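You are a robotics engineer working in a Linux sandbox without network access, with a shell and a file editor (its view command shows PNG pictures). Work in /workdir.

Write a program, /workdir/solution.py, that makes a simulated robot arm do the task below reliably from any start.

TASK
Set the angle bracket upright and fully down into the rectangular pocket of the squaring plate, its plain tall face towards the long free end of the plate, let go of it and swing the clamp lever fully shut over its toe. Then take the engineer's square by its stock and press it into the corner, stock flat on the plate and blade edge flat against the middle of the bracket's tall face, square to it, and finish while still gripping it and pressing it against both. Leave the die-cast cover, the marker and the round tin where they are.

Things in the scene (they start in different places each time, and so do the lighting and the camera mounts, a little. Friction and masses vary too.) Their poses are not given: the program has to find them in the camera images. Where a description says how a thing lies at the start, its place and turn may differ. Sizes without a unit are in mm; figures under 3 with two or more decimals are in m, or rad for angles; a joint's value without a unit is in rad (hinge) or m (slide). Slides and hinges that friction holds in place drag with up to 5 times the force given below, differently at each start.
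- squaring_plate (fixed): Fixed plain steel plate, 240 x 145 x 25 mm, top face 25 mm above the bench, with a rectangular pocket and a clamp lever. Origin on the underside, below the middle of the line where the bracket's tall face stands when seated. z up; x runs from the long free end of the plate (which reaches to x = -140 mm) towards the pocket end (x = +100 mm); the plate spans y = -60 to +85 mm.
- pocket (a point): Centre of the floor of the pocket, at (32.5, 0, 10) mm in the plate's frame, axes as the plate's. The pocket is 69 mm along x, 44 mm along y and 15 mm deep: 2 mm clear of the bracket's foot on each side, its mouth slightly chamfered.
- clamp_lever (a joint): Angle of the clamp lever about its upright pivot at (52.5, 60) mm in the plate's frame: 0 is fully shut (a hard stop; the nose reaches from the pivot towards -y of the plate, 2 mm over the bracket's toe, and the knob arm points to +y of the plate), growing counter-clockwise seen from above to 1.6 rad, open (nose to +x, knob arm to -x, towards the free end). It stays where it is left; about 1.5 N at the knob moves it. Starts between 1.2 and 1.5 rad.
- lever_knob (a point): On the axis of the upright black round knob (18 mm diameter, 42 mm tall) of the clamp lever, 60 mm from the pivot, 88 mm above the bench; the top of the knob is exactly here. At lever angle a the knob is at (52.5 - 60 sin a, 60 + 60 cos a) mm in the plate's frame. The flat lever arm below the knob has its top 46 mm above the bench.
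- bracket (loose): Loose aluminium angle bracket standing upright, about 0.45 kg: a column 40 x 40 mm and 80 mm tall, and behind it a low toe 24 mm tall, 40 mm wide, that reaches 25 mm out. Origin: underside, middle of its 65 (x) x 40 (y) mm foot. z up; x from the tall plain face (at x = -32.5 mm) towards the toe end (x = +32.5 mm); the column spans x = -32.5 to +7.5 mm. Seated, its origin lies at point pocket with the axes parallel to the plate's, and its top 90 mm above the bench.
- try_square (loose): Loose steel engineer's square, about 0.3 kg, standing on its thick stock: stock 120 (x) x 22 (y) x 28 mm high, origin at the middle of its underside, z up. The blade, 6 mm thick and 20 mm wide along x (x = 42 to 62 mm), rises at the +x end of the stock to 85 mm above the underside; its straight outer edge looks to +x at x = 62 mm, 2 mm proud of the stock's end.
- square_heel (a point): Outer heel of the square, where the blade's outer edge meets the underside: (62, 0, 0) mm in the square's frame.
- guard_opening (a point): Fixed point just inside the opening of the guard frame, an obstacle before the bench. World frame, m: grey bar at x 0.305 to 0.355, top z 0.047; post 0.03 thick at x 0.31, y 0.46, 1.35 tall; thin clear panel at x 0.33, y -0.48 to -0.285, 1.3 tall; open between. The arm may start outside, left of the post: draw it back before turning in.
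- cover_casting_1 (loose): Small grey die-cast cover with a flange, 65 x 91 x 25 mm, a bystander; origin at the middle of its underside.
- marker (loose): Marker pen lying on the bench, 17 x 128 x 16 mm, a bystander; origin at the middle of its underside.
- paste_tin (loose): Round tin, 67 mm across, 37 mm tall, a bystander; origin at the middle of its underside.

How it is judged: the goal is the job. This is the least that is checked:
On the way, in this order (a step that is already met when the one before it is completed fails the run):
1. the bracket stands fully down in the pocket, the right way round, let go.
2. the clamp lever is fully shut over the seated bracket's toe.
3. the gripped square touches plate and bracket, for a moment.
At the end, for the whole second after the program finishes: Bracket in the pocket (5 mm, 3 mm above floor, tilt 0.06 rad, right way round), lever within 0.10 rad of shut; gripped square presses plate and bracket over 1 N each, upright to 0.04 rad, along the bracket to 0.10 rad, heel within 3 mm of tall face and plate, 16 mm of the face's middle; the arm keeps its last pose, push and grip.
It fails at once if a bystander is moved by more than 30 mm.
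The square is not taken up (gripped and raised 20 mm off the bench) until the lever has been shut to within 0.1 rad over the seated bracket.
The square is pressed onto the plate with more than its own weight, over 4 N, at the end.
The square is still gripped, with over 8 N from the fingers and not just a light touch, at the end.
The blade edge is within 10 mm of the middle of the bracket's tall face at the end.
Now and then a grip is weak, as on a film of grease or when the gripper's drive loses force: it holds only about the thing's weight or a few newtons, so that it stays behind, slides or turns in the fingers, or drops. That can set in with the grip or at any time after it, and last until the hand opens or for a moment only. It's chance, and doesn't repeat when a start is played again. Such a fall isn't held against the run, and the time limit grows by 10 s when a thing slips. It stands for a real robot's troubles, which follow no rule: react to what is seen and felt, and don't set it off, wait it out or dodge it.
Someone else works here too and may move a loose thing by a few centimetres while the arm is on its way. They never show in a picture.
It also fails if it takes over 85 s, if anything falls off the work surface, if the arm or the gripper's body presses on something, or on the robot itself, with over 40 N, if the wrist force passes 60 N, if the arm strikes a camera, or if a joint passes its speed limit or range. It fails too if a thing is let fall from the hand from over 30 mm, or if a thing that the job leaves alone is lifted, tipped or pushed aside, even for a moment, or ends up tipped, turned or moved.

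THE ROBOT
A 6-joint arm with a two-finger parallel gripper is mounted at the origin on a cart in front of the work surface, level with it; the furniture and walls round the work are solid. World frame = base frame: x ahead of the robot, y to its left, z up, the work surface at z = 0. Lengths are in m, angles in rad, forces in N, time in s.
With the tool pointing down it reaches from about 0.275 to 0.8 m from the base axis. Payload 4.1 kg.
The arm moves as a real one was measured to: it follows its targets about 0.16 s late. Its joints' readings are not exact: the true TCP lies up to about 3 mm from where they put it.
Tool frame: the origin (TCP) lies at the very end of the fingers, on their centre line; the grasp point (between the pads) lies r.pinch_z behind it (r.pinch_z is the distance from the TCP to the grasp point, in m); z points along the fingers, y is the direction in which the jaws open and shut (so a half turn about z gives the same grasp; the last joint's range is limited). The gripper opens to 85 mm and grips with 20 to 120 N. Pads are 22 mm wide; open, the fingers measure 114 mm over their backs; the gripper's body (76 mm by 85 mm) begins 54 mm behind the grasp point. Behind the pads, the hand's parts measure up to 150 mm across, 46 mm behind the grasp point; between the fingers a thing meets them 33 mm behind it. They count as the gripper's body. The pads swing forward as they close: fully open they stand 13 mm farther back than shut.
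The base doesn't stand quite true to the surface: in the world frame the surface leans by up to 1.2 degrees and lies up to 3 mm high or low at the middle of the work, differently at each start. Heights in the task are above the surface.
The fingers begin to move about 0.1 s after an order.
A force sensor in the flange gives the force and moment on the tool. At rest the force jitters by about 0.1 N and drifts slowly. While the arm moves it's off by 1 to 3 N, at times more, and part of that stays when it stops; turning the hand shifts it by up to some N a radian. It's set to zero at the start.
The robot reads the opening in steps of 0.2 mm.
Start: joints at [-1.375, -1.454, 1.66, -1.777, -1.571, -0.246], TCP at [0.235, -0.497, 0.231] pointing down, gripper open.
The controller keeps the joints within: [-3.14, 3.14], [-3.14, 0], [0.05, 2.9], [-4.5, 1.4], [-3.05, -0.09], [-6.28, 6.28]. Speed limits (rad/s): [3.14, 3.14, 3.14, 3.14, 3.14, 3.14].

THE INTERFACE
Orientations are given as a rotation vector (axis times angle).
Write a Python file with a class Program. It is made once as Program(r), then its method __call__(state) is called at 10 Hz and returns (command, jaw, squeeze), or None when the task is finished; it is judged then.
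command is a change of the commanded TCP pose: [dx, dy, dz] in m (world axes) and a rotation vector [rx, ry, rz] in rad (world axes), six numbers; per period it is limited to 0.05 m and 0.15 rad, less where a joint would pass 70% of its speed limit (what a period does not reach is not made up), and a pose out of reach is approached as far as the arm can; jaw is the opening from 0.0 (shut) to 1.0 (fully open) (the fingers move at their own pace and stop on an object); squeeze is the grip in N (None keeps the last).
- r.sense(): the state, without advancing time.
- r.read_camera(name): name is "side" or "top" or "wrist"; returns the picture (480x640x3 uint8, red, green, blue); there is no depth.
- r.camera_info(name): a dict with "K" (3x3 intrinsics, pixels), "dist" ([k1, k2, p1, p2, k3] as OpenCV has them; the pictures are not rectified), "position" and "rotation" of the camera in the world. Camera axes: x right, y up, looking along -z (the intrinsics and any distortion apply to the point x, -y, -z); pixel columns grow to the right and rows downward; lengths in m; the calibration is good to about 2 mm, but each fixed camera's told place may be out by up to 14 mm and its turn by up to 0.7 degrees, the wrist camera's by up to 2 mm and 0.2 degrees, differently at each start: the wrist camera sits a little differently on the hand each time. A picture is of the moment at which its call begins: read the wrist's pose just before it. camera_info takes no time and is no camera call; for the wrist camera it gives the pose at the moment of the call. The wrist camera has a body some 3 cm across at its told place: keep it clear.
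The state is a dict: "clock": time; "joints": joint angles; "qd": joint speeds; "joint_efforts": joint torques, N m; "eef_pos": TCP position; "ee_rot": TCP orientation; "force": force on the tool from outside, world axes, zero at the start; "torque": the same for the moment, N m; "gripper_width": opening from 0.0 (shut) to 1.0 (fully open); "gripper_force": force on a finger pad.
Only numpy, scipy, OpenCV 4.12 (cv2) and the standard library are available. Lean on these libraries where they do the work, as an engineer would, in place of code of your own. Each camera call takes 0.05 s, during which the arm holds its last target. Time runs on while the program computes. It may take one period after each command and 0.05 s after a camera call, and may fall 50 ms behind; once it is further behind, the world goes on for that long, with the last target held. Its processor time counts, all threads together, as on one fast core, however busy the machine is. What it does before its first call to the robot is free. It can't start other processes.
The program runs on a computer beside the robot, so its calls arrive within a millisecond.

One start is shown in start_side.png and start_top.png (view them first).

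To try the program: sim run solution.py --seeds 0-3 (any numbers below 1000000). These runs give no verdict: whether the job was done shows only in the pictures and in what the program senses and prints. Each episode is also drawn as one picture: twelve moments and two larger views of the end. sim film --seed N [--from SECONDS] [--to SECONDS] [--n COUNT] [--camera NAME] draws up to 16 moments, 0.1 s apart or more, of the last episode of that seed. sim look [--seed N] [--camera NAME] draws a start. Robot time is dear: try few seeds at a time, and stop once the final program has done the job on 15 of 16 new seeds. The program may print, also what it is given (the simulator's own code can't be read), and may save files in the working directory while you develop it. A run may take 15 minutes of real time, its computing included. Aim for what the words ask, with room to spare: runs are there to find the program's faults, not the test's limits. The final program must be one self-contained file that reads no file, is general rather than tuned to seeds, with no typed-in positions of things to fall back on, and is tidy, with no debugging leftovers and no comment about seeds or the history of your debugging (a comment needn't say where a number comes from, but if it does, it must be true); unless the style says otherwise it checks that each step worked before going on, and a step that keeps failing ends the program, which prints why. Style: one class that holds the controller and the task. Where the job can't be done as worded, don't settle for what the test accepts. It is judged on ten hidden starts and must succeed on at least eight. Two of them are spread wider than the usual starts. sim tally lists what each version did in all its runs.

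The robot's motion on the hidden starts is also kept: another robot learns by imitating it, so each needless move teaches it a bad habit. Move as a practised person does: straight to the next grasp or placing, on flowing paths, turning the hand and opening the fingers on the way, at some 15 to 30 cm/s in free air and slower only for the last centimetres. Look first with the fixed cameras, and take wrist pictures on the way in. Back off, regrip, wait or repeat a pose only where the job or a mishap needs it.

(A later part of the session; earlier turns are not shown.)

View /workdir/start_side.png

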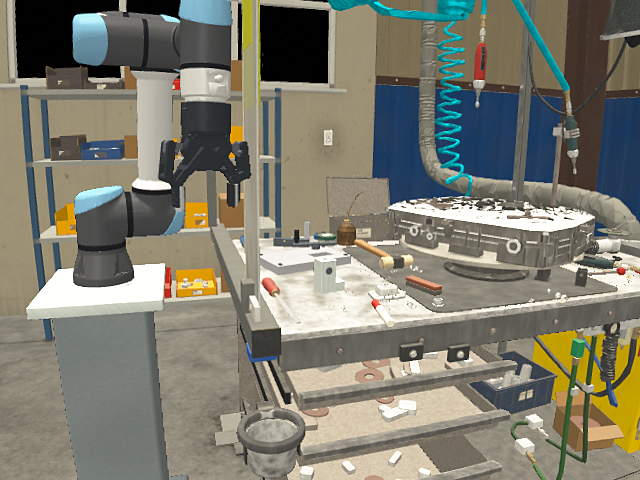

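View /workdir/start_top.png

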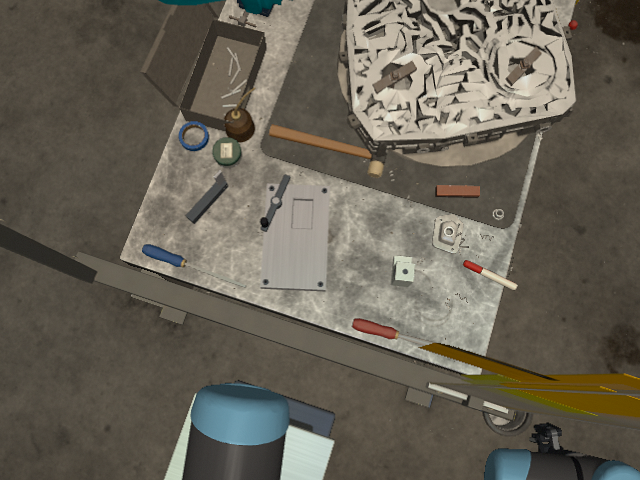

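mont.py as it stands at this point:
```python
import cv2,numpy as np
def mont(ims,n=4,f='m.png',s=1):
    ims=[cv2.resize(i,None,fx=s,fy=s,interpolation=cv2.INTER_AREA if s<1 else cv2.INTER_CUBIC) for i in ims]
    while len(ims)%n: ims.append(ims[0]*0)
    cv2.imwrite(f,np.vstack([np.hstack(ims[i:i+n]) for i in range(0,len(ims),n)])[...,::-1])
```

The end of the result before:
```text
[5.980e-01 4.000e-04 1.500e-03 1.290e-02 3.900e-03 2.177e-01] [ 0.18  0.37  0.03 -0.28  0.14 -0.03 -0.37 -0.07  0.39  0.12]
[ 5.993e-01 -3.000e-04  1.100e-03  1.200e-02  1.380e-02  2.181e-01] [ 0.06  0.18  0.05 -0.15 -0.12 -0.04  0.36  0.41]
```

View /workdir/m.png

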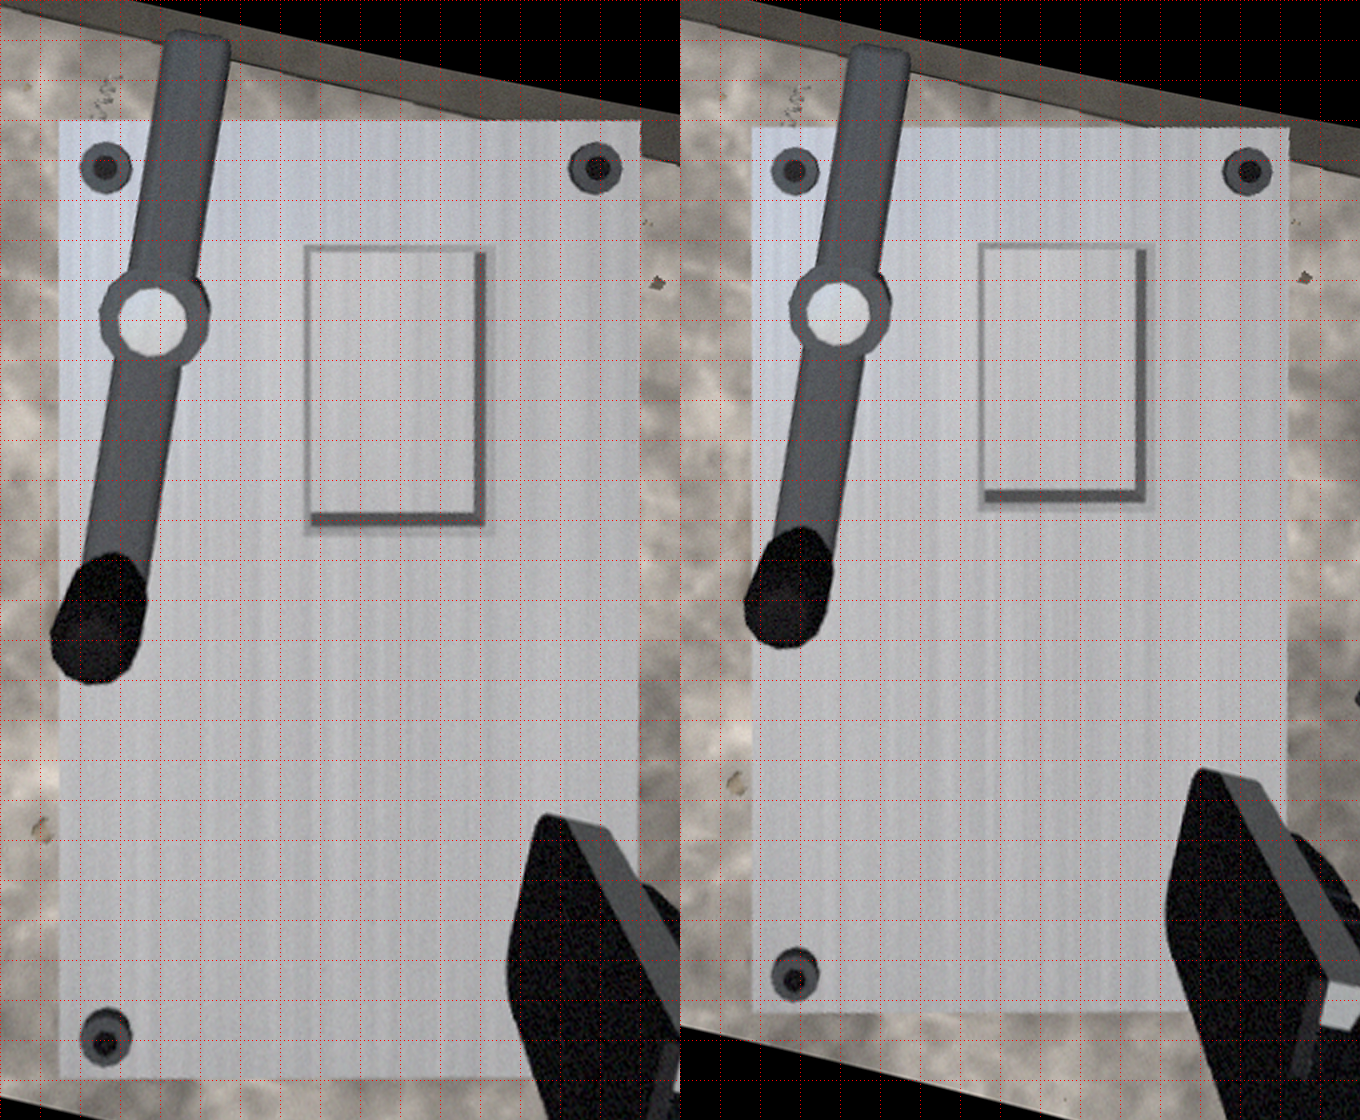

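```bash
cd /workdir; cat > part_vision.py <<'E'
"""Seat the angle bracket in the squaring plate, clamp it, and press the engineer's square against it.

Poses are 4x4 matrices in the world frame, lengths in metres. The parts are found by matching their
edges: roughly in the top camera, then finely in wrist pictures taken while the hand moves.
"""
from types import SimpleNamespace

import cv2
import numpy as np
from scipy.spatial.transform import Rotation

MM = 1e-3
X, Y, Z = np.eye(3)

# The parts as boxes (lowest corner, highest corner) in their own frames.
PLATE_BOX = np.array([[-140, -60, 0], [100, 85, 25]]) * MM
POCKET_BOX = np.array([[-2, -22, 10], [67, 22, 25]]) * MM
COLUMN_BOX = np.array([[-32.5, -20, 0], [7.5, 20, 80]]) * MM
TOE_BOX = np.array([[7.5, -20, 0], [32.5, 20, 24]]) * MM
STOCK_BOX = np.array([[-60, -11, 0], [60, 11, 28]]) * MM
BLADE_BOX = np.array([[42, -3, 0], [62, 3, 85]]) * MM
LEVER_BOX = np.array([[-7.5, -68, 36], [7.5, 66, 46]]) * MM
KNOB_BOX = np.array([[-9, 51, 46], [9, 69, 88]]) * MM
HUB_BOX = np.array([[-13, -13, 25], [13, 13, 50]]) * MM
PIVOT = np.array([52.5, 60, 0]) * MM


def pose(position=(0, 0, 0), rotvec=(0, 0, 0)):
    frame = np.eye(4)
    frame[:3, :3] = cv2.Rodrigues(np.asarray(rotvec, float))[0]
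    frame[:3, 3] = position
    return frame


def place(frame, points):
    return points @ frame[:3, :3].T + frame[:3, 3]


def turn_between(start, end):
    """Rotation vector, in world axes, that turns the first pose into the second."""
    return Rotation.from_matrix(end[:3, :3] @ start[:3, :3].T).as_rotvec()


def difference(start, end):
    return np.r_[end[:3, 3] - start[:3, 3], turn_between(start, end)]


def nudged(frame, change):
    """The pose shifted by change[:3] and turned about its own origin by change[3:], in world axes."""
    result = pose(frame[:3, 3] + change[:3], change[3:])
    result[:3, :3] = result[:3, :3] @ frame[:3, :3]
    return result


def heading(frame):
    return np.arctan2(frame[1, 0], frame[0, 0])


# ---------------------------------------------------------------- edge models of the parts

def box_edges(box, spacing):
    """Rows of (point, tangent) along the twelve edges of a box."""
    rows = []
    for axis in range(3):
        count = max(2, round((box[1, axis] - box[0, axis]) / spacing))
        along = np.linspace(*box[:, axis], 2 * count + 1)[1::2]
        for first in box[:, axis - 1]:
            for second in box[:, axis - 2]:
                edge = np.zeros((count, 6))
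                edge[:, axis], edge[:, (axis - 1) % 3], edge[:, (axis - 2) % 3] = along, first, second
                edge[:, 3 + axis] = 1
                rows.append(edge)
    return np.vstack(rows)


def circle_edge(centre_mm, radius_mm, count):
    angle = np.arange(count) * 2 * np.pi / count
    cos, sin = np.cos(angle)[:, None], np.sin(angle)[:, None]
    return np.hstack([(centre_mm + radius_mm * (cos * X + sin * Y)) * MM, cos * Y - sin * X])


def within(points, box, margin):
    return np.all((points > box[0] - margin) & (points < box[1] + margin), axis=1)


def edge_model(edges, boxes, dark_mm, light_mm):
    """Edge samples, the solids that can hide them, and spots that look dark or light."""
    edges = np.vstack(edges)
    return SimpleNamespace(points=edges[:, :3], tangents=edges[:, 3:], boxes=boxes,
                           dark=np.reshape(dark_mm, (-1, 3)) * MM, light=np.reshape(light_mm, (-1, 3)) * MM)


def joined_edges(first, second, spacing):
    """Edges of two boxes, without those that are buried in the other box."""
    one, two = box_edges(first, spacing), box_edges(second, spacing)
    return [one[~within(one[:, :3], second, 1e-4)], two[~within(two[:, :3], first, 1e-4)]]


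def plate_model():
    screws = [(x, y, 27) for x in (-128, 88) for y in (-48, 73)]
    pocket = box_edges(POCKET_BOX - [[0, 0, 0], [0, 0, 2 * MM]], 8 * MM)
    edges = [box_edges(PLATE_BOX, 12 * MM), pocket[pocket[:, 5] == 0], circle_edge((52.5, 60, 52), 8, 10)]
    edges += [circle_edge(screw, 6.5, 8) for screw in screws]
    (x0, y0, _), (x1, y1, top) = PLATE_BOX
    (px0, py0, floor), (px1, py1, _) = POCKET_BOX
    rim = top - 2 * MM
    solids = np.array([[[x0, y0, 0], [x1, y1, floor]], [[x0, y0, 0], [px0, y1, rim]], [[px1, y0, 0], [x1, y1, rim]],
                       [[x0, y0, 0], [x1, py0, rim]], [[x0, py1, 0], [x1, y1, rim]]])
    return edge_model(edges, solids, screws, [(x, y, 25) for x in (-110, -50) for y in (-40, 20)])


def bracket_model():
    edges = joined_edges(COLUMN_BOX, TOE_BOX, 6 * MM) + [circle_edge((-12.5, 0, 80), 6, 12)]
    hole = [(-12.5 + x, y, 80) for x in (-1.5, 1.5) for y in (-1.5, 1.5)]
    around = [(-12.5 + x, y, 80) for x in (-13, 0, 13) for y in (-13, 0, 13) if x or y]
    return edge_model(edges, np.array([COLUMN_BOX, TOE_BOX]), hole, around + [(27, -10, 24), (27, 10, 24)])


def square_model():
    stock = [(x, y, 28) for x in range(-52, 40, 15) for y in (-6, 6)]
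    beside = [(x, y, 0) for x in range(-50, 40, 20) for y in (-24, 24)]
    return edge_model(joined_edges(STOCK_BOX, BLADE_BOX, 7 * MM), np.array([STOCK_BOX, BLADE_BOX]), stock, beside)


def lever_model():
    edges = box_edges(LEVER_BOX, 6 * MM)
    edges = edges[(edges[:, 2] == LEVER_BOX[1, 2]) & (np.abs(edges[:, 1]) > 16 * MM)]
    return edge_model([edges], np.array([LEVER_BOX, KNOB_BOX, HUB_BOX]), [], [])


# ---------------------------------------------------------------- finding parts in pictures

def make_view(image, info):
    """A picture scaled to unit brightness, with its camera (z forward, y down)."""
    frame = pose(info["position"], info["rotation"]) @ np.diag([1.0, -1, -1, 1])
    image = cv2.GaussianBlur(image.astype(np.float32), (0, 0), 0.7)
    image /= max(np.percentile(image[::8, ::8], 70), 20)
    return SimpleNamespace(image=image, frame=frame, inverse=np.linalg.inv(frame), K=np.asarray(info["K"]),
                           k1=info["dist"][0], screens=[])


def project(view, points):
    """Pixels of world points; those far outside the field of view land outside the picture."""
    local = place(view.inverse, points)
    flat = np.clip(local[..., :2] / np.maximum(local[..., 2:], 1e-3), -1, 1)
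    flat = flat * (1 + view.k1 * np.sum(flat ** 2, axis=-1, keepdims=True))
    return flat * view.K.diagonal()[:2] + view.K[:2, 2]


def sample(image, pixels):
    return cv2.remap(image, pixels.astype(np.float32), None, cv2.INTER_LINEAR, borderMode=cv2.BORDER_REPLICATE)


def hidden(eye, points, solids):
    """Which points lie behind one of the solids, given as (pose, boxes) pairs."""
    result = np.zeros(len(points), bool)
    for frame, boxes in solids:
        inverse = np.linalg.inv(frame)
        start = place(inverse, points)
        ray = place(inverse, eye) - start + 1e-12
        low = (boxes[:, None, 0] + 2e-4 - start) / ray
        high = (boxes[:, None, 1] - 2e-4 - start) / ray
        enter, leave = np.minimum(low, high).max(axis=2), np.maximum(low, high).min(axis=2)
        result |= np.any((enter < leave) & (leave > 0) & (enter < 1), axis=0)
    return result


def in_sight(view, points, solids):
    pixels = project(view, points)
    inside = np.all((pixels > 4) & (pixels < np.array(view.image.shape[1::-1]) - 5), axis=1)
    return inside & ~hidden(view.frame[:3, 3], points, [*solids, *view.screens])


def darkness(colours):
    return np.clip((0.72 - colours.max(axis=-1)) / 0.2, 0, 1)


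def edge_profiles(view, model, frame, reach):
    """For the visible edge samples: world points, picture normals, and edge strength along the normals."""
    points = place(frame, model.points)
    seen = in_sight(view, points, [(frame, model.boxes)])
    points = points[seen]
    pixels = project(view, points)
    along = project(view, points + model.tangents[seen] @ frame[:3, :3].T * MM) - pixels
    along /= np.linalg.norm(along, axis=1, keepdims=True) + 1e-9
    normals = along[:, ::-1] * [1, -1]
    if not len(points):
        return points, normals, np.zeros((0, 2 * reach + 3))
    line = pixels[:, None] + np.arange(-reach - 2, reach + 3)[:, None] * normals[:, None]
    colours = sum(sample(view.image, line + side * along[:, None]) for side in (-1.5, 0, 1.5)) / 3
    return points, normals, np.linalg.norm(colours[:, 2:] - colours[:, :-2], axis=2)


def nearest_edges(strength, reach):
    """Per profile, the offset in pixels of the likeliest edge and how distinct it is (0 to 1)."""
    before, middle, after = strength[:, :-2], strength[:, 1:-1], strength[:, 2:]
    steps = np.arange(-reach, reach + 1)
    distinct = (middle >= before) * (middle > after) * middle ** 2 / (middle ** 2 + 0.1 ** 2)
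    best = np.argmax(distinct * np.exp(-(steps / reach) ** 2), axis=1)
    pick = np.arange(len(best)), best
    bend = np.minimum(before[pick] - 2 * middle[pick] + after[pick], -1e-6)
    return steps[best] + np.clip(0.5 * (before[pick] - after[pick]) / bend, -0.5, 0.5), distinct[pick]


def match_quality(view, model, frame):
    """How well the picture shows the visible edges (0 to 1), and how many samples are visible."""
    points, _, strength = edge_profiles(view, model, frame, 3)
    if not len(points):
        return 0.0, 0
    offset, distinct = nearest_edges(strength, 3)
    return float(np.mean(distinct * np.exp(-(offset / 1.5) ** 2))), len(points)


def fit_edges(view, model, prior, covariance, reaches=(8, 5, 3, 2)):
    """Robust Gauss-Newton fit of a pose to the picture's edges, starting from and tied to a prior."""
    frame, prior_information = prior, np.linalg.inv(covariance)
    information = prior_information
    for reach in reaches:
        points, normals, strength = edge_profiles(view, model, frame, reach)
        if len(points) < 12:
            break
        offset, distinct = nearest_edges(strength, reach)
        moved = project(view, points[:, None] + 1e-5 * np.eye(3)) - project(view, points)[:, None]
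        slope = np.einsum("nij,nj->ni", moved, normals) / 1e-5
        jacobian = np.hstack([slope, np.cross(points - frame[:3, 3], slope)])
        drift, step = difference(prior, frame), np.zeros(6)
        for scale in (reach, reach / 2, reach / 3):
            weight = distinct / (1 + ((offset - jacobian @ step) / scale) ** 2) ** 2 / 1.5 ** 2
            information = prior_information + jacobian.T @ (weight[:, None] * jacobian)
            step = np.linalg.solve(information, jacobian.T @ (weight * offset) - prior_information @ drift)
        frame = nudged(frame, step)
    quality, count = match_quality(view, model, frame)
    return SimpleNamespace(pose=frame, covariance=np.linalg.inv(information), quality=quality, count=count)


def sweep(view, model, base, span, turns, count, cell=2.5 * MM):
    """Best poses among all shifts (up to span, in x and y) and turns about z of a base pose.

    The picture is rectified onto the height of each level edge, where a shift of the part is a plain
    shift of the picture. Returns (score, pose) pairs, best first.
    """
    half = np.ceil(np.asarray(span) / cell).astype(int)
    border = int(np.linalg.norm(model.points, axis=1).max() / cell) + 3
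    grid = np.stack(np.meshgrid(*(np.arange(-h - border, h + border + 1) * cell for h in half), indexing="ij"), -1)
    lift = base[2, 3]
    rest = pose() @ base
    rest[:3, 3] = 0
    pixel = np.linalg.norm(view.frame[:3, 3] - base[:3, 3]) / view.K[0, 0]
    image = cv2.GaussianBlur(view.image, (0, 0), max(0.4 * cell / pixel, 0.3))
    planes, maps = {}, {}

    def feature(level, kind):
        if level not in planes:
            pixels = project(view, np.dstack([grid + base[:2, 3], np.full(grid.shape[:2], lift + level * MM)]))
            colours = sample(image, pixels)
            inside = np.all((pixels > 0) & (pixels < np.array(image.shape[1::-1]) - 1), axis=2)
            gx, gy = (cv2.Sobel(colours, -1, *order, scale=0.25) for order in ((0, 1), (1, 0)))
            xx, yy, xy = (cv2.transform(product, np.ones((1, 3))) for product in (gx * gx, gy * gy, gx * gy))
            norm = inside / (xx + yy + np.float32(0.15 ** 2))
            planes[level] = ((xx - yy) * norm).astype(np.float32), (2 * xy * norm).astype(np.float32), \
                darkness(colours) * inside, inside
        if (level, kind) not in maps:
            cos2, sin2, dark, inside = planes[level]
            if kind in ("dark", "light"):
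                value = dark if kind == "dark" else inside - dark
            else:
                value = np.maximum(cv2.addWeighted(cos2, -np.cos(kind * np.pi / 6), sin2, -np.sin(kind * np.pi / 6), 0), 0)
            maps[level, kind] = (value * 100).astype(np.uint16)
        return maps[level, kind]

    def average(points, kinds):
        total = np.zeros(2 * half + 1, np.uint16)
        cells = np.rint(points[:, :2] / cell).astype(int) + border
        for (i, j), level, kind in zip(cells.tolist(), np.rint(points[:, 2] / MM).tolist(), kinds):
            total += feature(level, kind)[i:i + total.shape[0], j:j + total.shape[1]]
        return total / np.float32(100 * max(len(points), 1))

    scores = []
    for turn in turns:
        frame = pose(rotvec=turn * Z) @ rest
        points, tangents = place(frame, model.points), model.tangents @ frame[:3, :3].T
        eye = view.frame[:3, 3] - base[:3, 3]
        used = (np.abs(tangents[:, 2]) < 0.1) & ~hidden(eye, points, [(frame, model.boxes)])
        bins = np.rint(np.arctan2(tangents[used, 1], tangents[used, 0]) * 12 / np.pi).astype(int) % 12
        score = average(points[used], bins.tolist())
        if frame[2, 2] > 0.9:
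            dark = average(place(frame, model.dark), ["dark"] * len(model.dark))
            light = average(place(frame, model.light), ["light"] * len(model.light))
            score *= 0.5 + 0.5 * dark * light
        scores.append(score)
    scores = np.array(scores)
    best = []
    for _ in range(count):
        k, i, j = np.unravel_index(np.argmax(scores), scores.shape)
        best.append((float(scores[k, i, j]), nudged(base, np.r_[(np.array([i, j]) - half) * cell, 0, 0, 0, turns[k]])))
        scores[np.abs(turns - turns[k]) < 0.4, max(i - 4, 0):i + 5, max(j - 4, 0):j + 6] = 0
    return best
E
cat > tv.py <<'E'
import pickle,glob,time,re
from part_vision import *
from mont import mont
cv2.setNumThreads(1)
def draw(im,view,model,T,col,s=1):
    P=place(T,model.points); P=P[in_sight(view,P,[(T,model.boxes)])]
    for u in project(view,P): cv2.circle(im,tuple(np.rint((u+.5)*s-.5).astype(int).tolist()),1,col,-1)
ids=dict(zip(re.findall(r'seed (\d+): ran',open('t.log').read()),re.findall(r'^    (\d+)',open('t.log').read(),re.M)))
if __name__=='__main__':
  M=dict(plate=plate_model(),bracket=bracket_model(),square=square_model())
  out=[]
  for sd,f in ids.items():
    p=pickle.load(open(f'd/t_{f}.pk','rb')); v=make_view(p[0][3],p[0][2]); im=cv2.resize(p[0][3],None,fx=2,fy=2)
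    line=sd
    for n,m in M.items():
        t=time.process_time()
        if n=='plate': c=sweep(v,m,pose((.56,.05,0)),(.12,.22),np.arange(-.7,.71,.03),3)
        else: c=sweep(v,m,pose((.56,.04,0)),(.16,.42),np.arange(-np.pi,np.pi,.12 if n=='bracket' else .06),4)
        F=[fit_edges(v,m,T,np.diag([.003,.003,.001,.003,.003,.06])**2,(2,2)) for s,T in c]
        line+=f' | {n[0]} {time.process_time()-t:.2f}s '+' '.join(f'{s:.2f}/{f.quality:.2f}@{heading(f.pose):.1f}' for (s,T),f in zip(c,F))
        draw(im,v,m,F[0].pose,(255,0,0),2)
    print(line); out.append(im[220:680,240:1060])
  mont(out,4,s=.6)
E
OMP_NUM_THREADS=1 python3 tv.py
```

View /workdir/m.png

```text
2 | p 0.20s 0.46/0.70@0.3 0.21/0.37@0.6 0.19/0.39@0.4 | b 0.15s 0.40/0.85@-0.0 0.36/0.51@1.6 0.36/0.51@1.6 0.35/0.53@1.6 | s 0.22s 0.53/0.56@1.6 0.52/0.62@1.5 0.52/0.59@-1.6 0.52/0.56@-1.6
3 | p 0.14s 0.31/0.72@0.1 0.24/0.37@0.1 0.23/0.35@0.0 | b 0.14s 0.39/0.87@-0.4 0.34/0.55@1.0 0.32/0.73@1.2 0.28/0.71@-2.0 | s 0.24s 0.38/0.80@0.1 0.35/0.63@-3.0 0.34/0.59@-1.5 0.33/0.61@-1.6
4 | p 0.21s 0.49/0.67@-0.1 0.19/0.42@-0.0 0.19/0.35@-0.0 | b 0.15s 0.37/0.78@0.1 0.32/0.50@-0.5 0.31/0.49@-0.2 0.30/0.39@0.8 | s 0.23s 0.47/0.75@-0.4 0.42/0.60@2.8 0.40/0.62@-0.4 0.40/0.52@-0.4
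5 | p 0.21s 0.52/0.73@-0.0 0.24/0.43@-0.1 0.23/0.37@-0.0 | b 0.14s 0.40/0.78@0.3 0.33/0.36@-3.0 0.33/0.50@2.3 0.32/0.41@3.1 | s 0.22s 0.44/0.81@-0.1 0.40/0.60@3.0 0.39/0.58@-0.1 0.38/0.56@3.0
6 | p 0.23s 0.31/0.72@-0.0 0.18/0.38@0.0 0.18/0.37@-0.1 | b 0.17s 0.34/0.78@0.7 0.31/0.46@1.3 0.31/0.51@2.4 0.29/0.37@-2.9 | s 0.28s 0.39/0.83@-0.1 0.35/0.71@3.1 0.33/0.56@-1.5 0.32/0.57@-0.1
7 | p 0.22s 0.44/0.68@-0.3 0.20/0.38@-0.0 0.20/0.37@0.0 | b 0.17s 0.38/0.82@-0.3 0.32/0.68@1.3 0.31/0.43@1.2 0.30/0.42@1.4 | s 0.26s 0.48/0.79@-0.1 0.47/0.73@3.1 0.46/0.70@3.1 0.42/0.58@3.1
8 | p 0.22s 0.59/0.72@0.1 0.22/0.40@-0.2 0.21/0.39@-0.0 | b 0.16s 0.40/0.79@0.5 0.34/0.44@1.5 0.33/0.44@1.5 0.33/0.43@1.5 | s 0.27s 0.50/0.57@1.6 0.49/0.87@-0.6 0.48/0.55@-1.5 0.48/0.68@2.6
9 | p 0.22s 0.42/0.70@-0.0 0.24/0.30@-0.0 0.21/0.37@0.1 | b 0.17s 0.40/0.87@-0.6 0.32/0.39@-1.5 0.32/0.72@1.0 0.31/0.37@-2.8 | s 0.27s 0.47/0.78@-0.1 0.45/0.44@1.5 0.44/0.44@3.0 0.44/0.44@1.5
10 | p 0.22s 0.35/0.71@-0.2 0.17/0.46@-0.2 0.17/0.46@-0.0 | b 0.17s 0.38/0.75@0.0 0.30/0.63@1.5 0.28/0.45@2.6 0.28/0.63@0.6 | s 0.26s 0.37/0.65@1.6 0.35/0.58@-1.6 0.34/0.60@-1.5 0.33/0.69@0.1
11 | p 0.22s 0.63/0.71@-0.0 0.22/0.38@0.0 0.19/0.43@-0.0 | b 0.16s 0.38/0.85@-0.4 0.36/0.47@3.1 0.34/0.33@-1.2 0.33/0.48@3.1 | s 0.25s 0.52/0.40@-1.6 0.49/0.49@1.6 0.48/0.44@1.6 0.46/0.46@-1.6
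12 | p 0.15s 0.43/0.77@-0.0 0.24/0.43@-0.0 0.23/0.44@-0.0 | b 0.12s 0.39/0.85@-0.1 0.35/0.50@0.8 0.30/0.49@-2.9 0.30/0.53@-2.3 | s 0.22s 0.42/0.58@3.0 0.42/0.47@-0.1 0.37/0.51@-0.3 0.35/0.56@-0.1
13 | p 0.21s 0.38/0.74@-0.0 0.20/0.37@-0.0 0.17/0.40@0.0 | b 0.16s 0.34/0.75@0.7 0.29/0.41@2.9 0.28/0.57@-0.9 0.26/0.66@2.3 | s 0.25s 0.35/0.54@-1.6 0.35/0.59@1.6 0.35/0.57@1.6 0.35/0.55@1.6
14 | p 0.21s 0.61/0.73@-0.1 0.21/0.38@-0.1 0.19/0.39@-0.2 | b 0.14s 0.35/0.64@0.3 0.34/0.43@3.1 0.34/0.42@3.1 0.32/0.62@1.8 | s 0.15s 0.51/0.82@0.0 0.48/0.71@-3.1 0.46/0.55@1.6 0.45/0.56@-1.5
15 | p 0.15s 0.32/0.73@0.2 0.16/0.31@0.1 0.16/0.34@0.1 | b 0.11s 0.36/0.81@-0.1 0.33/0.38@1.5 0.31/0.38@1.5 0.31/0.38@-1.5 | s 0.17s 0.48/0.46@1.6 0.47/0.45@1.5 0.47/0.55@1.6 0.46/0.49@-1.5
16 | p 0.15s 0.54/0.72@-0.3 0.22/0.36@-0.3 0.19/0.41@-0.0 | b 0.11s 0.40/0.80@0.3 0.32/0.68@1.9 0.31/0.51@1.4 0.31/0.34@3.0 | s 0.17s 0.50/0.60@0.5 0.48/0.78@-2.6 0.43/0.61@0.5 0.41/0.53@0.5
17 | p 0.15s 0.41/0.68@-0.3 0.16/0.42@-0.0 0.16/0.36@-0.0 | b 0.11s 0.37/0.80@0.4 0.30/0.32@0.3 0.30/0.65@-1.0 0.29/0.41@-2.8 | s 0.16s 0.38/0.65@-0.5 0.38/0.69@2.7 0.33/0.58@-0.5 0.31/0.55@2.7
18 | p 0.18s 0.55/0.71@-0.1 0.22/0.41@0.0 0.21/0.32@0.0 | b 0.12s 0.38/0.77@0.5 0.34/0.46@1.1 0.33/0.39@0.3 0.31/0.71@-1.1 | s 0.20s 0.42/0.44@1.6 0.42/0.49@-1.5 0.42/0.41@1.6 0.42/0.86@-0.2
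19 | p 0.20s 0.45/0.72@-0.2 0.19/0.34@-0.1 0.18/0.46@-0.2 | b 0.14s 0.39/0.81@0.1 0.32/0.42@1.9 0.32/0.41@1.9 0.31/0.67@1.5 | s 0.23s 0.52/0.54@1.6 0.52/0.56@1.6 0.52/0.53@1.6 0.50/0.60@1.6
20 | p 0.19s 0.51/0.72@-0.1 0.18/0.36@-0.2 0.17/0.34@-0.1 | b 0.10s 0.34/0.48@-2.6 0.32/0.45@-2.5 0.32/0.45@1.2 0.30/0.44@2.2 | s 0.19s 0.39/0.88@-0.1 0.35/0.63@3.1 0.33/0.50@-0.5 0.32/0.64@-0.1
21 | p 0.15s 0.25/0.36@0.1 0.23/0.34@-0.0 0.23/0.36@-0.1 | b 0.12s 0.26/0.57@-1.5 0.25/0.56@1.5 0.25/0.58@1.6 0.25/0.63@1.5 | s 0.18s 0.36/0.24@-1.6 0.36/0.25@-1.6 0.36/0.23@-1.6 0.36/0.24@-1.6
22 | p 0.21s 0.52/0.72@0.1 0.23/0.32@0.1 0.21/0.31@-0.0 | b 0.13s 0.34/0.50@0.4 0.33/0.57@-1.1 0.33/0.86@0.3 0.32/0.50@1.9 | s 0.17s 0.43/0.62@-0.4 0.42/0.70@2.9 0.39/0.55@-0.2 0.35/0.53@-0.3
23 | p 0.14s 0.49/0.69@-0.0 0.24/0.43@0.3 0.22/0.38@0.3 | b 0.10s 0.36/0.78@0.3 0.31/0.38@0.3 0.30/0.41@-2.5 0.29/0.37@-3.0 | s 0.18s 0.47/0.61@0.2 0.46/0.68@-2.9 0.41/0.44@-2.9 0.40/0.47@0.2
24 | p 0.15s 0.42/0.68@-0.1 0.20/0.41@0.0 0.20/0.35@0.0 | b 0.13s 0.39/0.81@-0.0 0.34/0.51@-0.3 0.33/0.60@0.3 0.32/0.55@1.4 | s 0.23s 0.48/0.84@-0.0 0.44/0.69@3.1 0.41/0.69@3.1 0.39/0.53@-0.0
25 | p 0.20s 0.36/0.60@0.1 0.18/0.35@0.0 0.17/0.35@0.7 | b 0.15s 0.32/0.78@-0.1 0.32/0.43@1.0 0.29/0.41@-2.9 0.28/0.67@-1.7 | s 0.24s 0.47/0.49@1.6 0.46/0.39@-1.5 0.46/0.43@1.6 0.44/0.49@-1.6
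```

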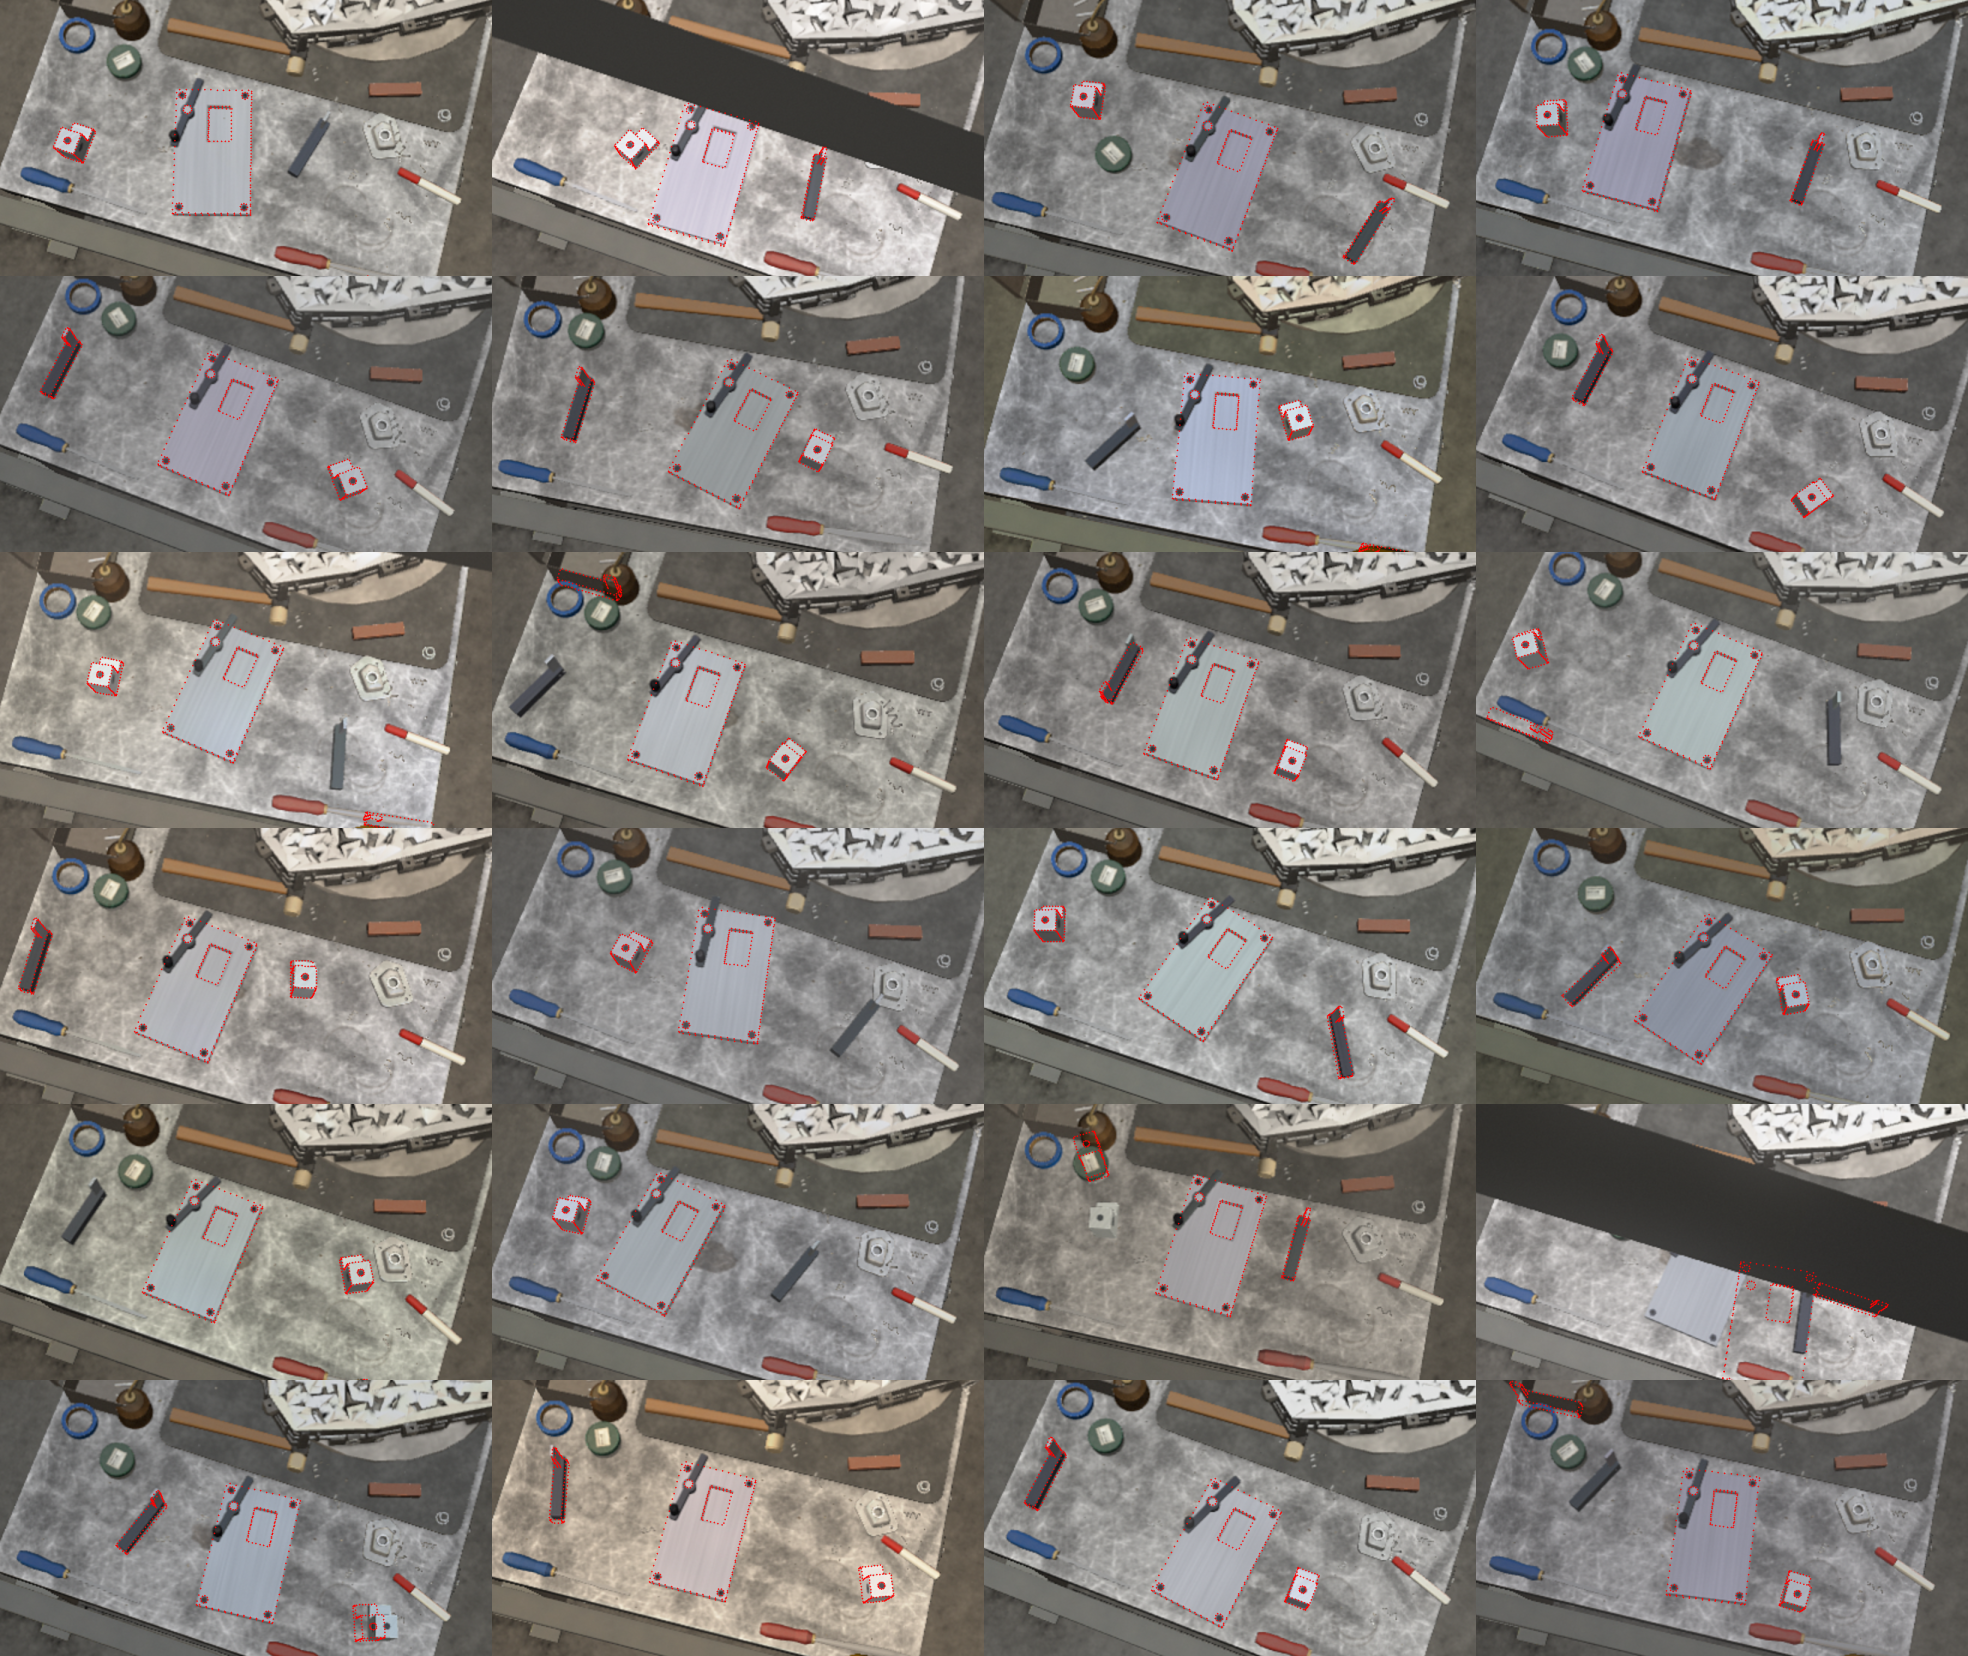

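```bash
cd /workdir; python3 - <<'E'
s=open('part_vision.py').read()
def rep(a,b):
    global s
    assert s.count(a)==1,a
    s=s.replace(a,b)
rep('''    """Edge samples, the solids that can hide them, and spots that look dark or light."""''','''    """Edge samples, the solids that can hide them, dark spots, and groups of spots that look lighter."""''')
rep("light=np.reshape(light_mm, (-1, 3)) * MM)","light=[np.array(g) * MM for g in light_mm])")
rep("[(x, y, 25) for x in (-110, -50) for y in (-40, 20)])","[[(x, y, 25) for x in (-110, 78) for y in (-35, 35)]])")
rep('''    around = [(-12.5 + x, y, 80) for x in (-13, 0, 13) for y in (-13, 0, 13) if x or y]
''','''    around = [[(-12.5 + x, y, 80)] for x, y in ((-13, 0), (13, 0), (0, -13), (0, 13))]
''')
rep("around + [(27, -10, 24), (27, 10, 24)])","around)")
rep("[(x, y, 0) for x in range(-50, 40, 20) for y in (-24, 24)]","[[(x + dx, y, 14) for dx in (0, 15, 30)] for x in (-50, 0) for y in (-22, 22)]")
rep('''def darkness(colours):
    return np.clip((0.72 - colours.max(axis=-1)) / 0.2, 0, 1)
''','''def contrast(dark, lights):
    """1 where the dark spots are clearly darker than every group of light ones, down to 0 where not."""
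    return np.clip((1 - dark / (np.min(lights, axis=0) + 1e-3)) / 0.25, 0, 1)


def match_contrast(view, model, frame):
    levels = [sample(view.image, project(view, place(frame, spots))[None]).max(axis=2).mean()
              for spots in (model.dark, *model.light)]
    return float(contrast(levels[0], levels[1:]))
''')
rep("darkness(colours) * inside, inside","colours.max(axis=2)")
rep('''            cos2, sin2, dark, inside = planes[level]
            if kind in ("dark", "light"):
                value = dark if kind == "dark" else inside - dark
''','''            cos2, sin2, brightness = planes[level]
            if kind == "brightness":
                value = brightness
''')
rep('''            dark = average(place(frame, model.dark), ["dark"] * len(model.dark))
            light = average(place(frame, model.light), ["light"] * len(model.light))
            score *= 0.5 + 0.5 * dark * light
''','''            levels = [average(place(frame, spots), ["brightness"] * len(spots)) for spots in (model.dark, *model.light)]
            score *= 0.4 + 0.6 * contrast(levels[0], levels[1:])
''')
open('part_vision.py','w').write(s)
s=open('tv.py').read()
rep("(.16,.42)","(.14,.42)"); rep("else .06),4)","else .06),8)")
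rep("        line+=f' | ","        for f in F: f.q=f.quality*(.4+.6*match_contrast(v,m,f.pose))\n        o=np.argsort([-f.q for f in F])[:3]; F=[F[i] for i in o]; c=[c[i] for i in o]\n        line+=f' | ")
rep("{f.quality:.2f}","{f.q:.2f}"); rep("s ' +","") if 0 else 0
rep("' '.join(","f'#{o[0]} '+' '.join(")
open('tv.py','w').write(s)
E
OMP_NUM_THREADS=1 python3 tv.py
```

```text
2 | p 0.21s #0 0.62/0.70@0.3 0.29/0.42@0.2 0.27/0.38@-0.0 | b 0.20s #0 0.81/0.85@-0.0 0.68/0.74@1.5 0.55/0.68@-1.7 | s 0.29s #0 0.81/0.81@-0.3 0.67/0.72@-0.3 0.58/0.64@-0.3
3 | p 0.18s #0 0.62/0.72@0.1 0.37/0.50@-0.0 0.37/0.43@-0.0 | b 0.13s #0 0.79/0.87@-0.4 0.63/0.73@1.2 0.56/0.71@-2.0 | s 0.22s #0 0.77/0.80@0.1 0.61/0.64@0.1 0.70/0.63@-3.0
4 | p 0.22s #0 0.52/0.65@-0.1 0.27/0.41@-0.0 0.26/0.36@0.0 | b 0.21s #0 0.74/0.78@0.1 0.58/0.66@1.6 0.52/0.65@-3.0 | s 0.36s #0 0.79/0.75@-0.4 0.65/0.62@-0.4 0.69/0.60@2.8
5 | p 0.25s #0 0.62/0.73@-0.0 0.31/0.36@0.0 0.32/0.35@-0.1 | b 0.21s #0 0.77/0.78@0.3 0.60/0.69@1.9 0.55/0.66@-2.8 | s 0.39s #0 0.78/0.81@-0.1 0.62/0.67@-0.1 0.64/0.61@-0.1
6 | p 0.26s #0 0.61/0.72@-0.0 0.27/0.41@0.0 0.29/0.39@0.0 | b 0.21s #0 0.69/0.78@0.7 0.56/0.71@-0.8 0.52/0.62@-2.5 | s 0.35s #0 0.76/0.84@-0.1 0.61/0.71@3.1 0.66/0.71@3.1
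7 | p 0.23s #0 0.58/0.68@-0.3 0.26/0.39@-0.0 0.27/0.35@0.0 | b 0.19s #0 0.72/0.82@-0.3 0.59/0.68@1.3 0.48/0.65@-1.8 | s 0.32s #0 0.77/0.80@-0.1 0.75/0.73@3.1 0.70/0.70@3.1
8 | p 0.23s #0 0.65/0.71@0.1 0.30/0.39@0.0 0.32/0.35@0.1 | b 0.17s #0 0.79/0.79@0.5 0.59/0.68@2.0 0.57/0.65@-2.6 | s 0.28s #0 0.81/0.87@-0.6 0.76/0.73@2.5 0.62/0.68@2.5
9 | p 0.21s #0 0.61/0.70@-0.0 0.29/0.40@-0.1 0.30/0.33@-0.0 | b 0.17s #0 0.79/0.87@-0.6 0.52/0.73@2.6 0.60/0.72@1.0 | s 0.28s #0 0.79/0.79@-0.1 0.73/0.68@3.1 0.73/0.59@1.6
10 | p 0.20s #0 0.64/0.73@-0.2 0.31/0.47@0.0 0.28/0.39@-0.3 | b 0.16s #0 0.76/0.75@0.0 0.54/0.63@-1.5 0.59/0.63@1.5 | s 0.27s #0 0.67/0.69@0.1 0.64/0.63@-3.0 0.53/0.61@0.1
11 | p 0.20s #0 0.68/0.71@-0.0 0.32/0.42@-0.0 0.31/0.37@-0.1 | b 0.16s #0 0.76/0.85@-0.4 0.58/0.74@1.3 0.52/0.69@-1.9 | s 0.28s #0 0.77/0.90@-0.5 0.70/0.66@2.7 0.61/0.66@2.7
12 | p 0.18s #0 0.65/0.77@-0.0 0.33/0.43@-0.0 0.32/0.40@-0.0 | b 0.17s #0 0.77/0.85@-0.1 0.52/0.69@-1.6 0.55/0.67@3.1 | s 0.28s #0 0.78/0.80@-0.1 0.74/0.70@3.0 0.65/0.62@-0.1
13 | p 0.24s #0 0.64/0.74@-0.0 0.28/0.38@-0.0 0.30/0.37@0.1 | b 0.19s #0 0.68/0.75@0.7 0.52/0.66@2.3 0.51/0.65@-2.4 | s 0.33s #0 0.65/0.73@0.4 0.57/0.61@-2.8 0.52/0.55@2.8
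14 | p 0.24s #0 0.62/0.73@-0.1 0.30/0.44@-0.1 0.29/0.39@-0.2 | b 0.21s #0 0.66/0.85@0.1 0.57/0.62@1.8 0.51/0.60@-3.1 | s 0.35s #0 0.77/0.82@0.0 0.73/0.71@-3.1 0.58/0.61@-3.1
15 | p 0.25s #0 0.58/0.72@0.2 0.28/0.40@0.1 0.25/0.31@0.1 | b 0.20s #0 0.72/0.81@-0.1 0.58/0.68@1.4 0.50/0.63@-1.7 | s 0.36s #0 0.78/0.73@-0.4 0.67/0.64@-0.4 0.71/0.57@2.8
16 | p 0.25s #0 0.63/0.72@-0.3 0.31/0.38@-0.3 0.30/0.35@-0.2 | b 0.20s #0 0.77/0.80@0.3 0.63/0.68@1.9 0.60/0.64@-1.2 | s 0.31s #0 0.73/0.77@-2.7 0.72/0.71@0.5 0.57/0.64@-2.6
17 | p 0.23s #0 0.59/0.68@-0.3 0.27/0.40@-0.0 0.28/0.40@-0.4 | b 0.22s #0 0.74/0.80@0.4 0.57/0.66@2.0 0.59/0.65@-1.0 | s 0.35s #0 0.75/0.85@-0.5 0.73/0.72@2.7 0.61/0.58@2.7
18 | p 0.25s #0 0.64/0.71@-0.1 0.29/0.41@-0.0 0.29/0.36@-0.0 | b 0.17s #0 0.75/0.77@0.5 0.62/0.71@-1.1 0.56/0.66@-2.7 | s 0.32s #0 0.83/0.86@-0.2 0.74/0.75@2.9 0.56/0.56@-0.2
19 | p 0.17s #0 0.62/0.72@-0.2 0.28/0.42@-0.3 0.28/0.32@-0.2 | b 0.12s #0 0.79/0.81@0.1 0.62/0.67@1.5 0.55/0.65@-1.6 | s 0.22s #0 0.77/0.76@-0.4 0.64/0.66@-0.4 0.69/0.62@2.7
20 | p 0.13s #0 0.63/0.72@-0.1 0.30/0.37@-0.2 0.25/0.34@0.0 | b 0.15s #0 0.60/0.68@0.2 0.48/0.58@1.7 0.45/0.53@-1.4 | s 0.23s #0 0.77/0.88@-0.1 0.63/0.75@-0.1 0.64/0.64@-0.1
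21 | p 0.19s #1 0.28/0.39@0.0 0.31/0.36@-0.1 0.26/0.34@-0.0 | b 0.13s #5 0.31/0.48@3.1 0.31/0.47@0.0 0.33/0.43@2.6 | s 0.21s #0 0.60/0.61@-3.0 0.59/0.57@0.1 0.52/0.51@-3.0
22 | p 0.17s #0 0.67/0.72@0.1 0.29/0.40@0.0 0.32/0.25@0.1 | b 0.14s #0 0.65/0.86@0.3 0.58/0.76@-1.3 0.58/0.74@1.9 | s 0.27s #0 0.80/0.80@-0.3 0.75/0.80@2.8 0.63/0.66@2.8
23 | p 0.17s #0 0.61/0.69@-0.0 0.32/0.43@0.3 0.31/0.35@0.3 | b 0.14s #0 0.71/0.78@0.3 0.56/0.69@1.9 0.55/0.62@-1.1 | s 0.24s #0 0.76/0.83@0.2 0.73/0.69@-2.9 0.65/0.64@0.2
24 | p 0.16s #0 0.58/0.68@-0.1 0.29/0.38@-0.0 0.28/0.35@-0.1 | b 0.15s #0 0.78/0.81@-0.0 0.54/0.68@-1.6 0.54/0.65@3.1 | s 0.24s #0 0.78/0.84@-0.0 0.68/0.69@3.1 0.64/0.69@3.1
25 | p 0.15s #0 0.53/0.60@0.1 0.27/0.37@0.0 0.25/0.22@0.0 | b 0.13s #0 0.64/0.78@-0.1 0.56/0.67@-1.7 0.47/0.60@3.1 | s 0.26s #0 0.73/0.84@-0.5 0.70/0.71@2.7 0.58/0.67@2.6
```

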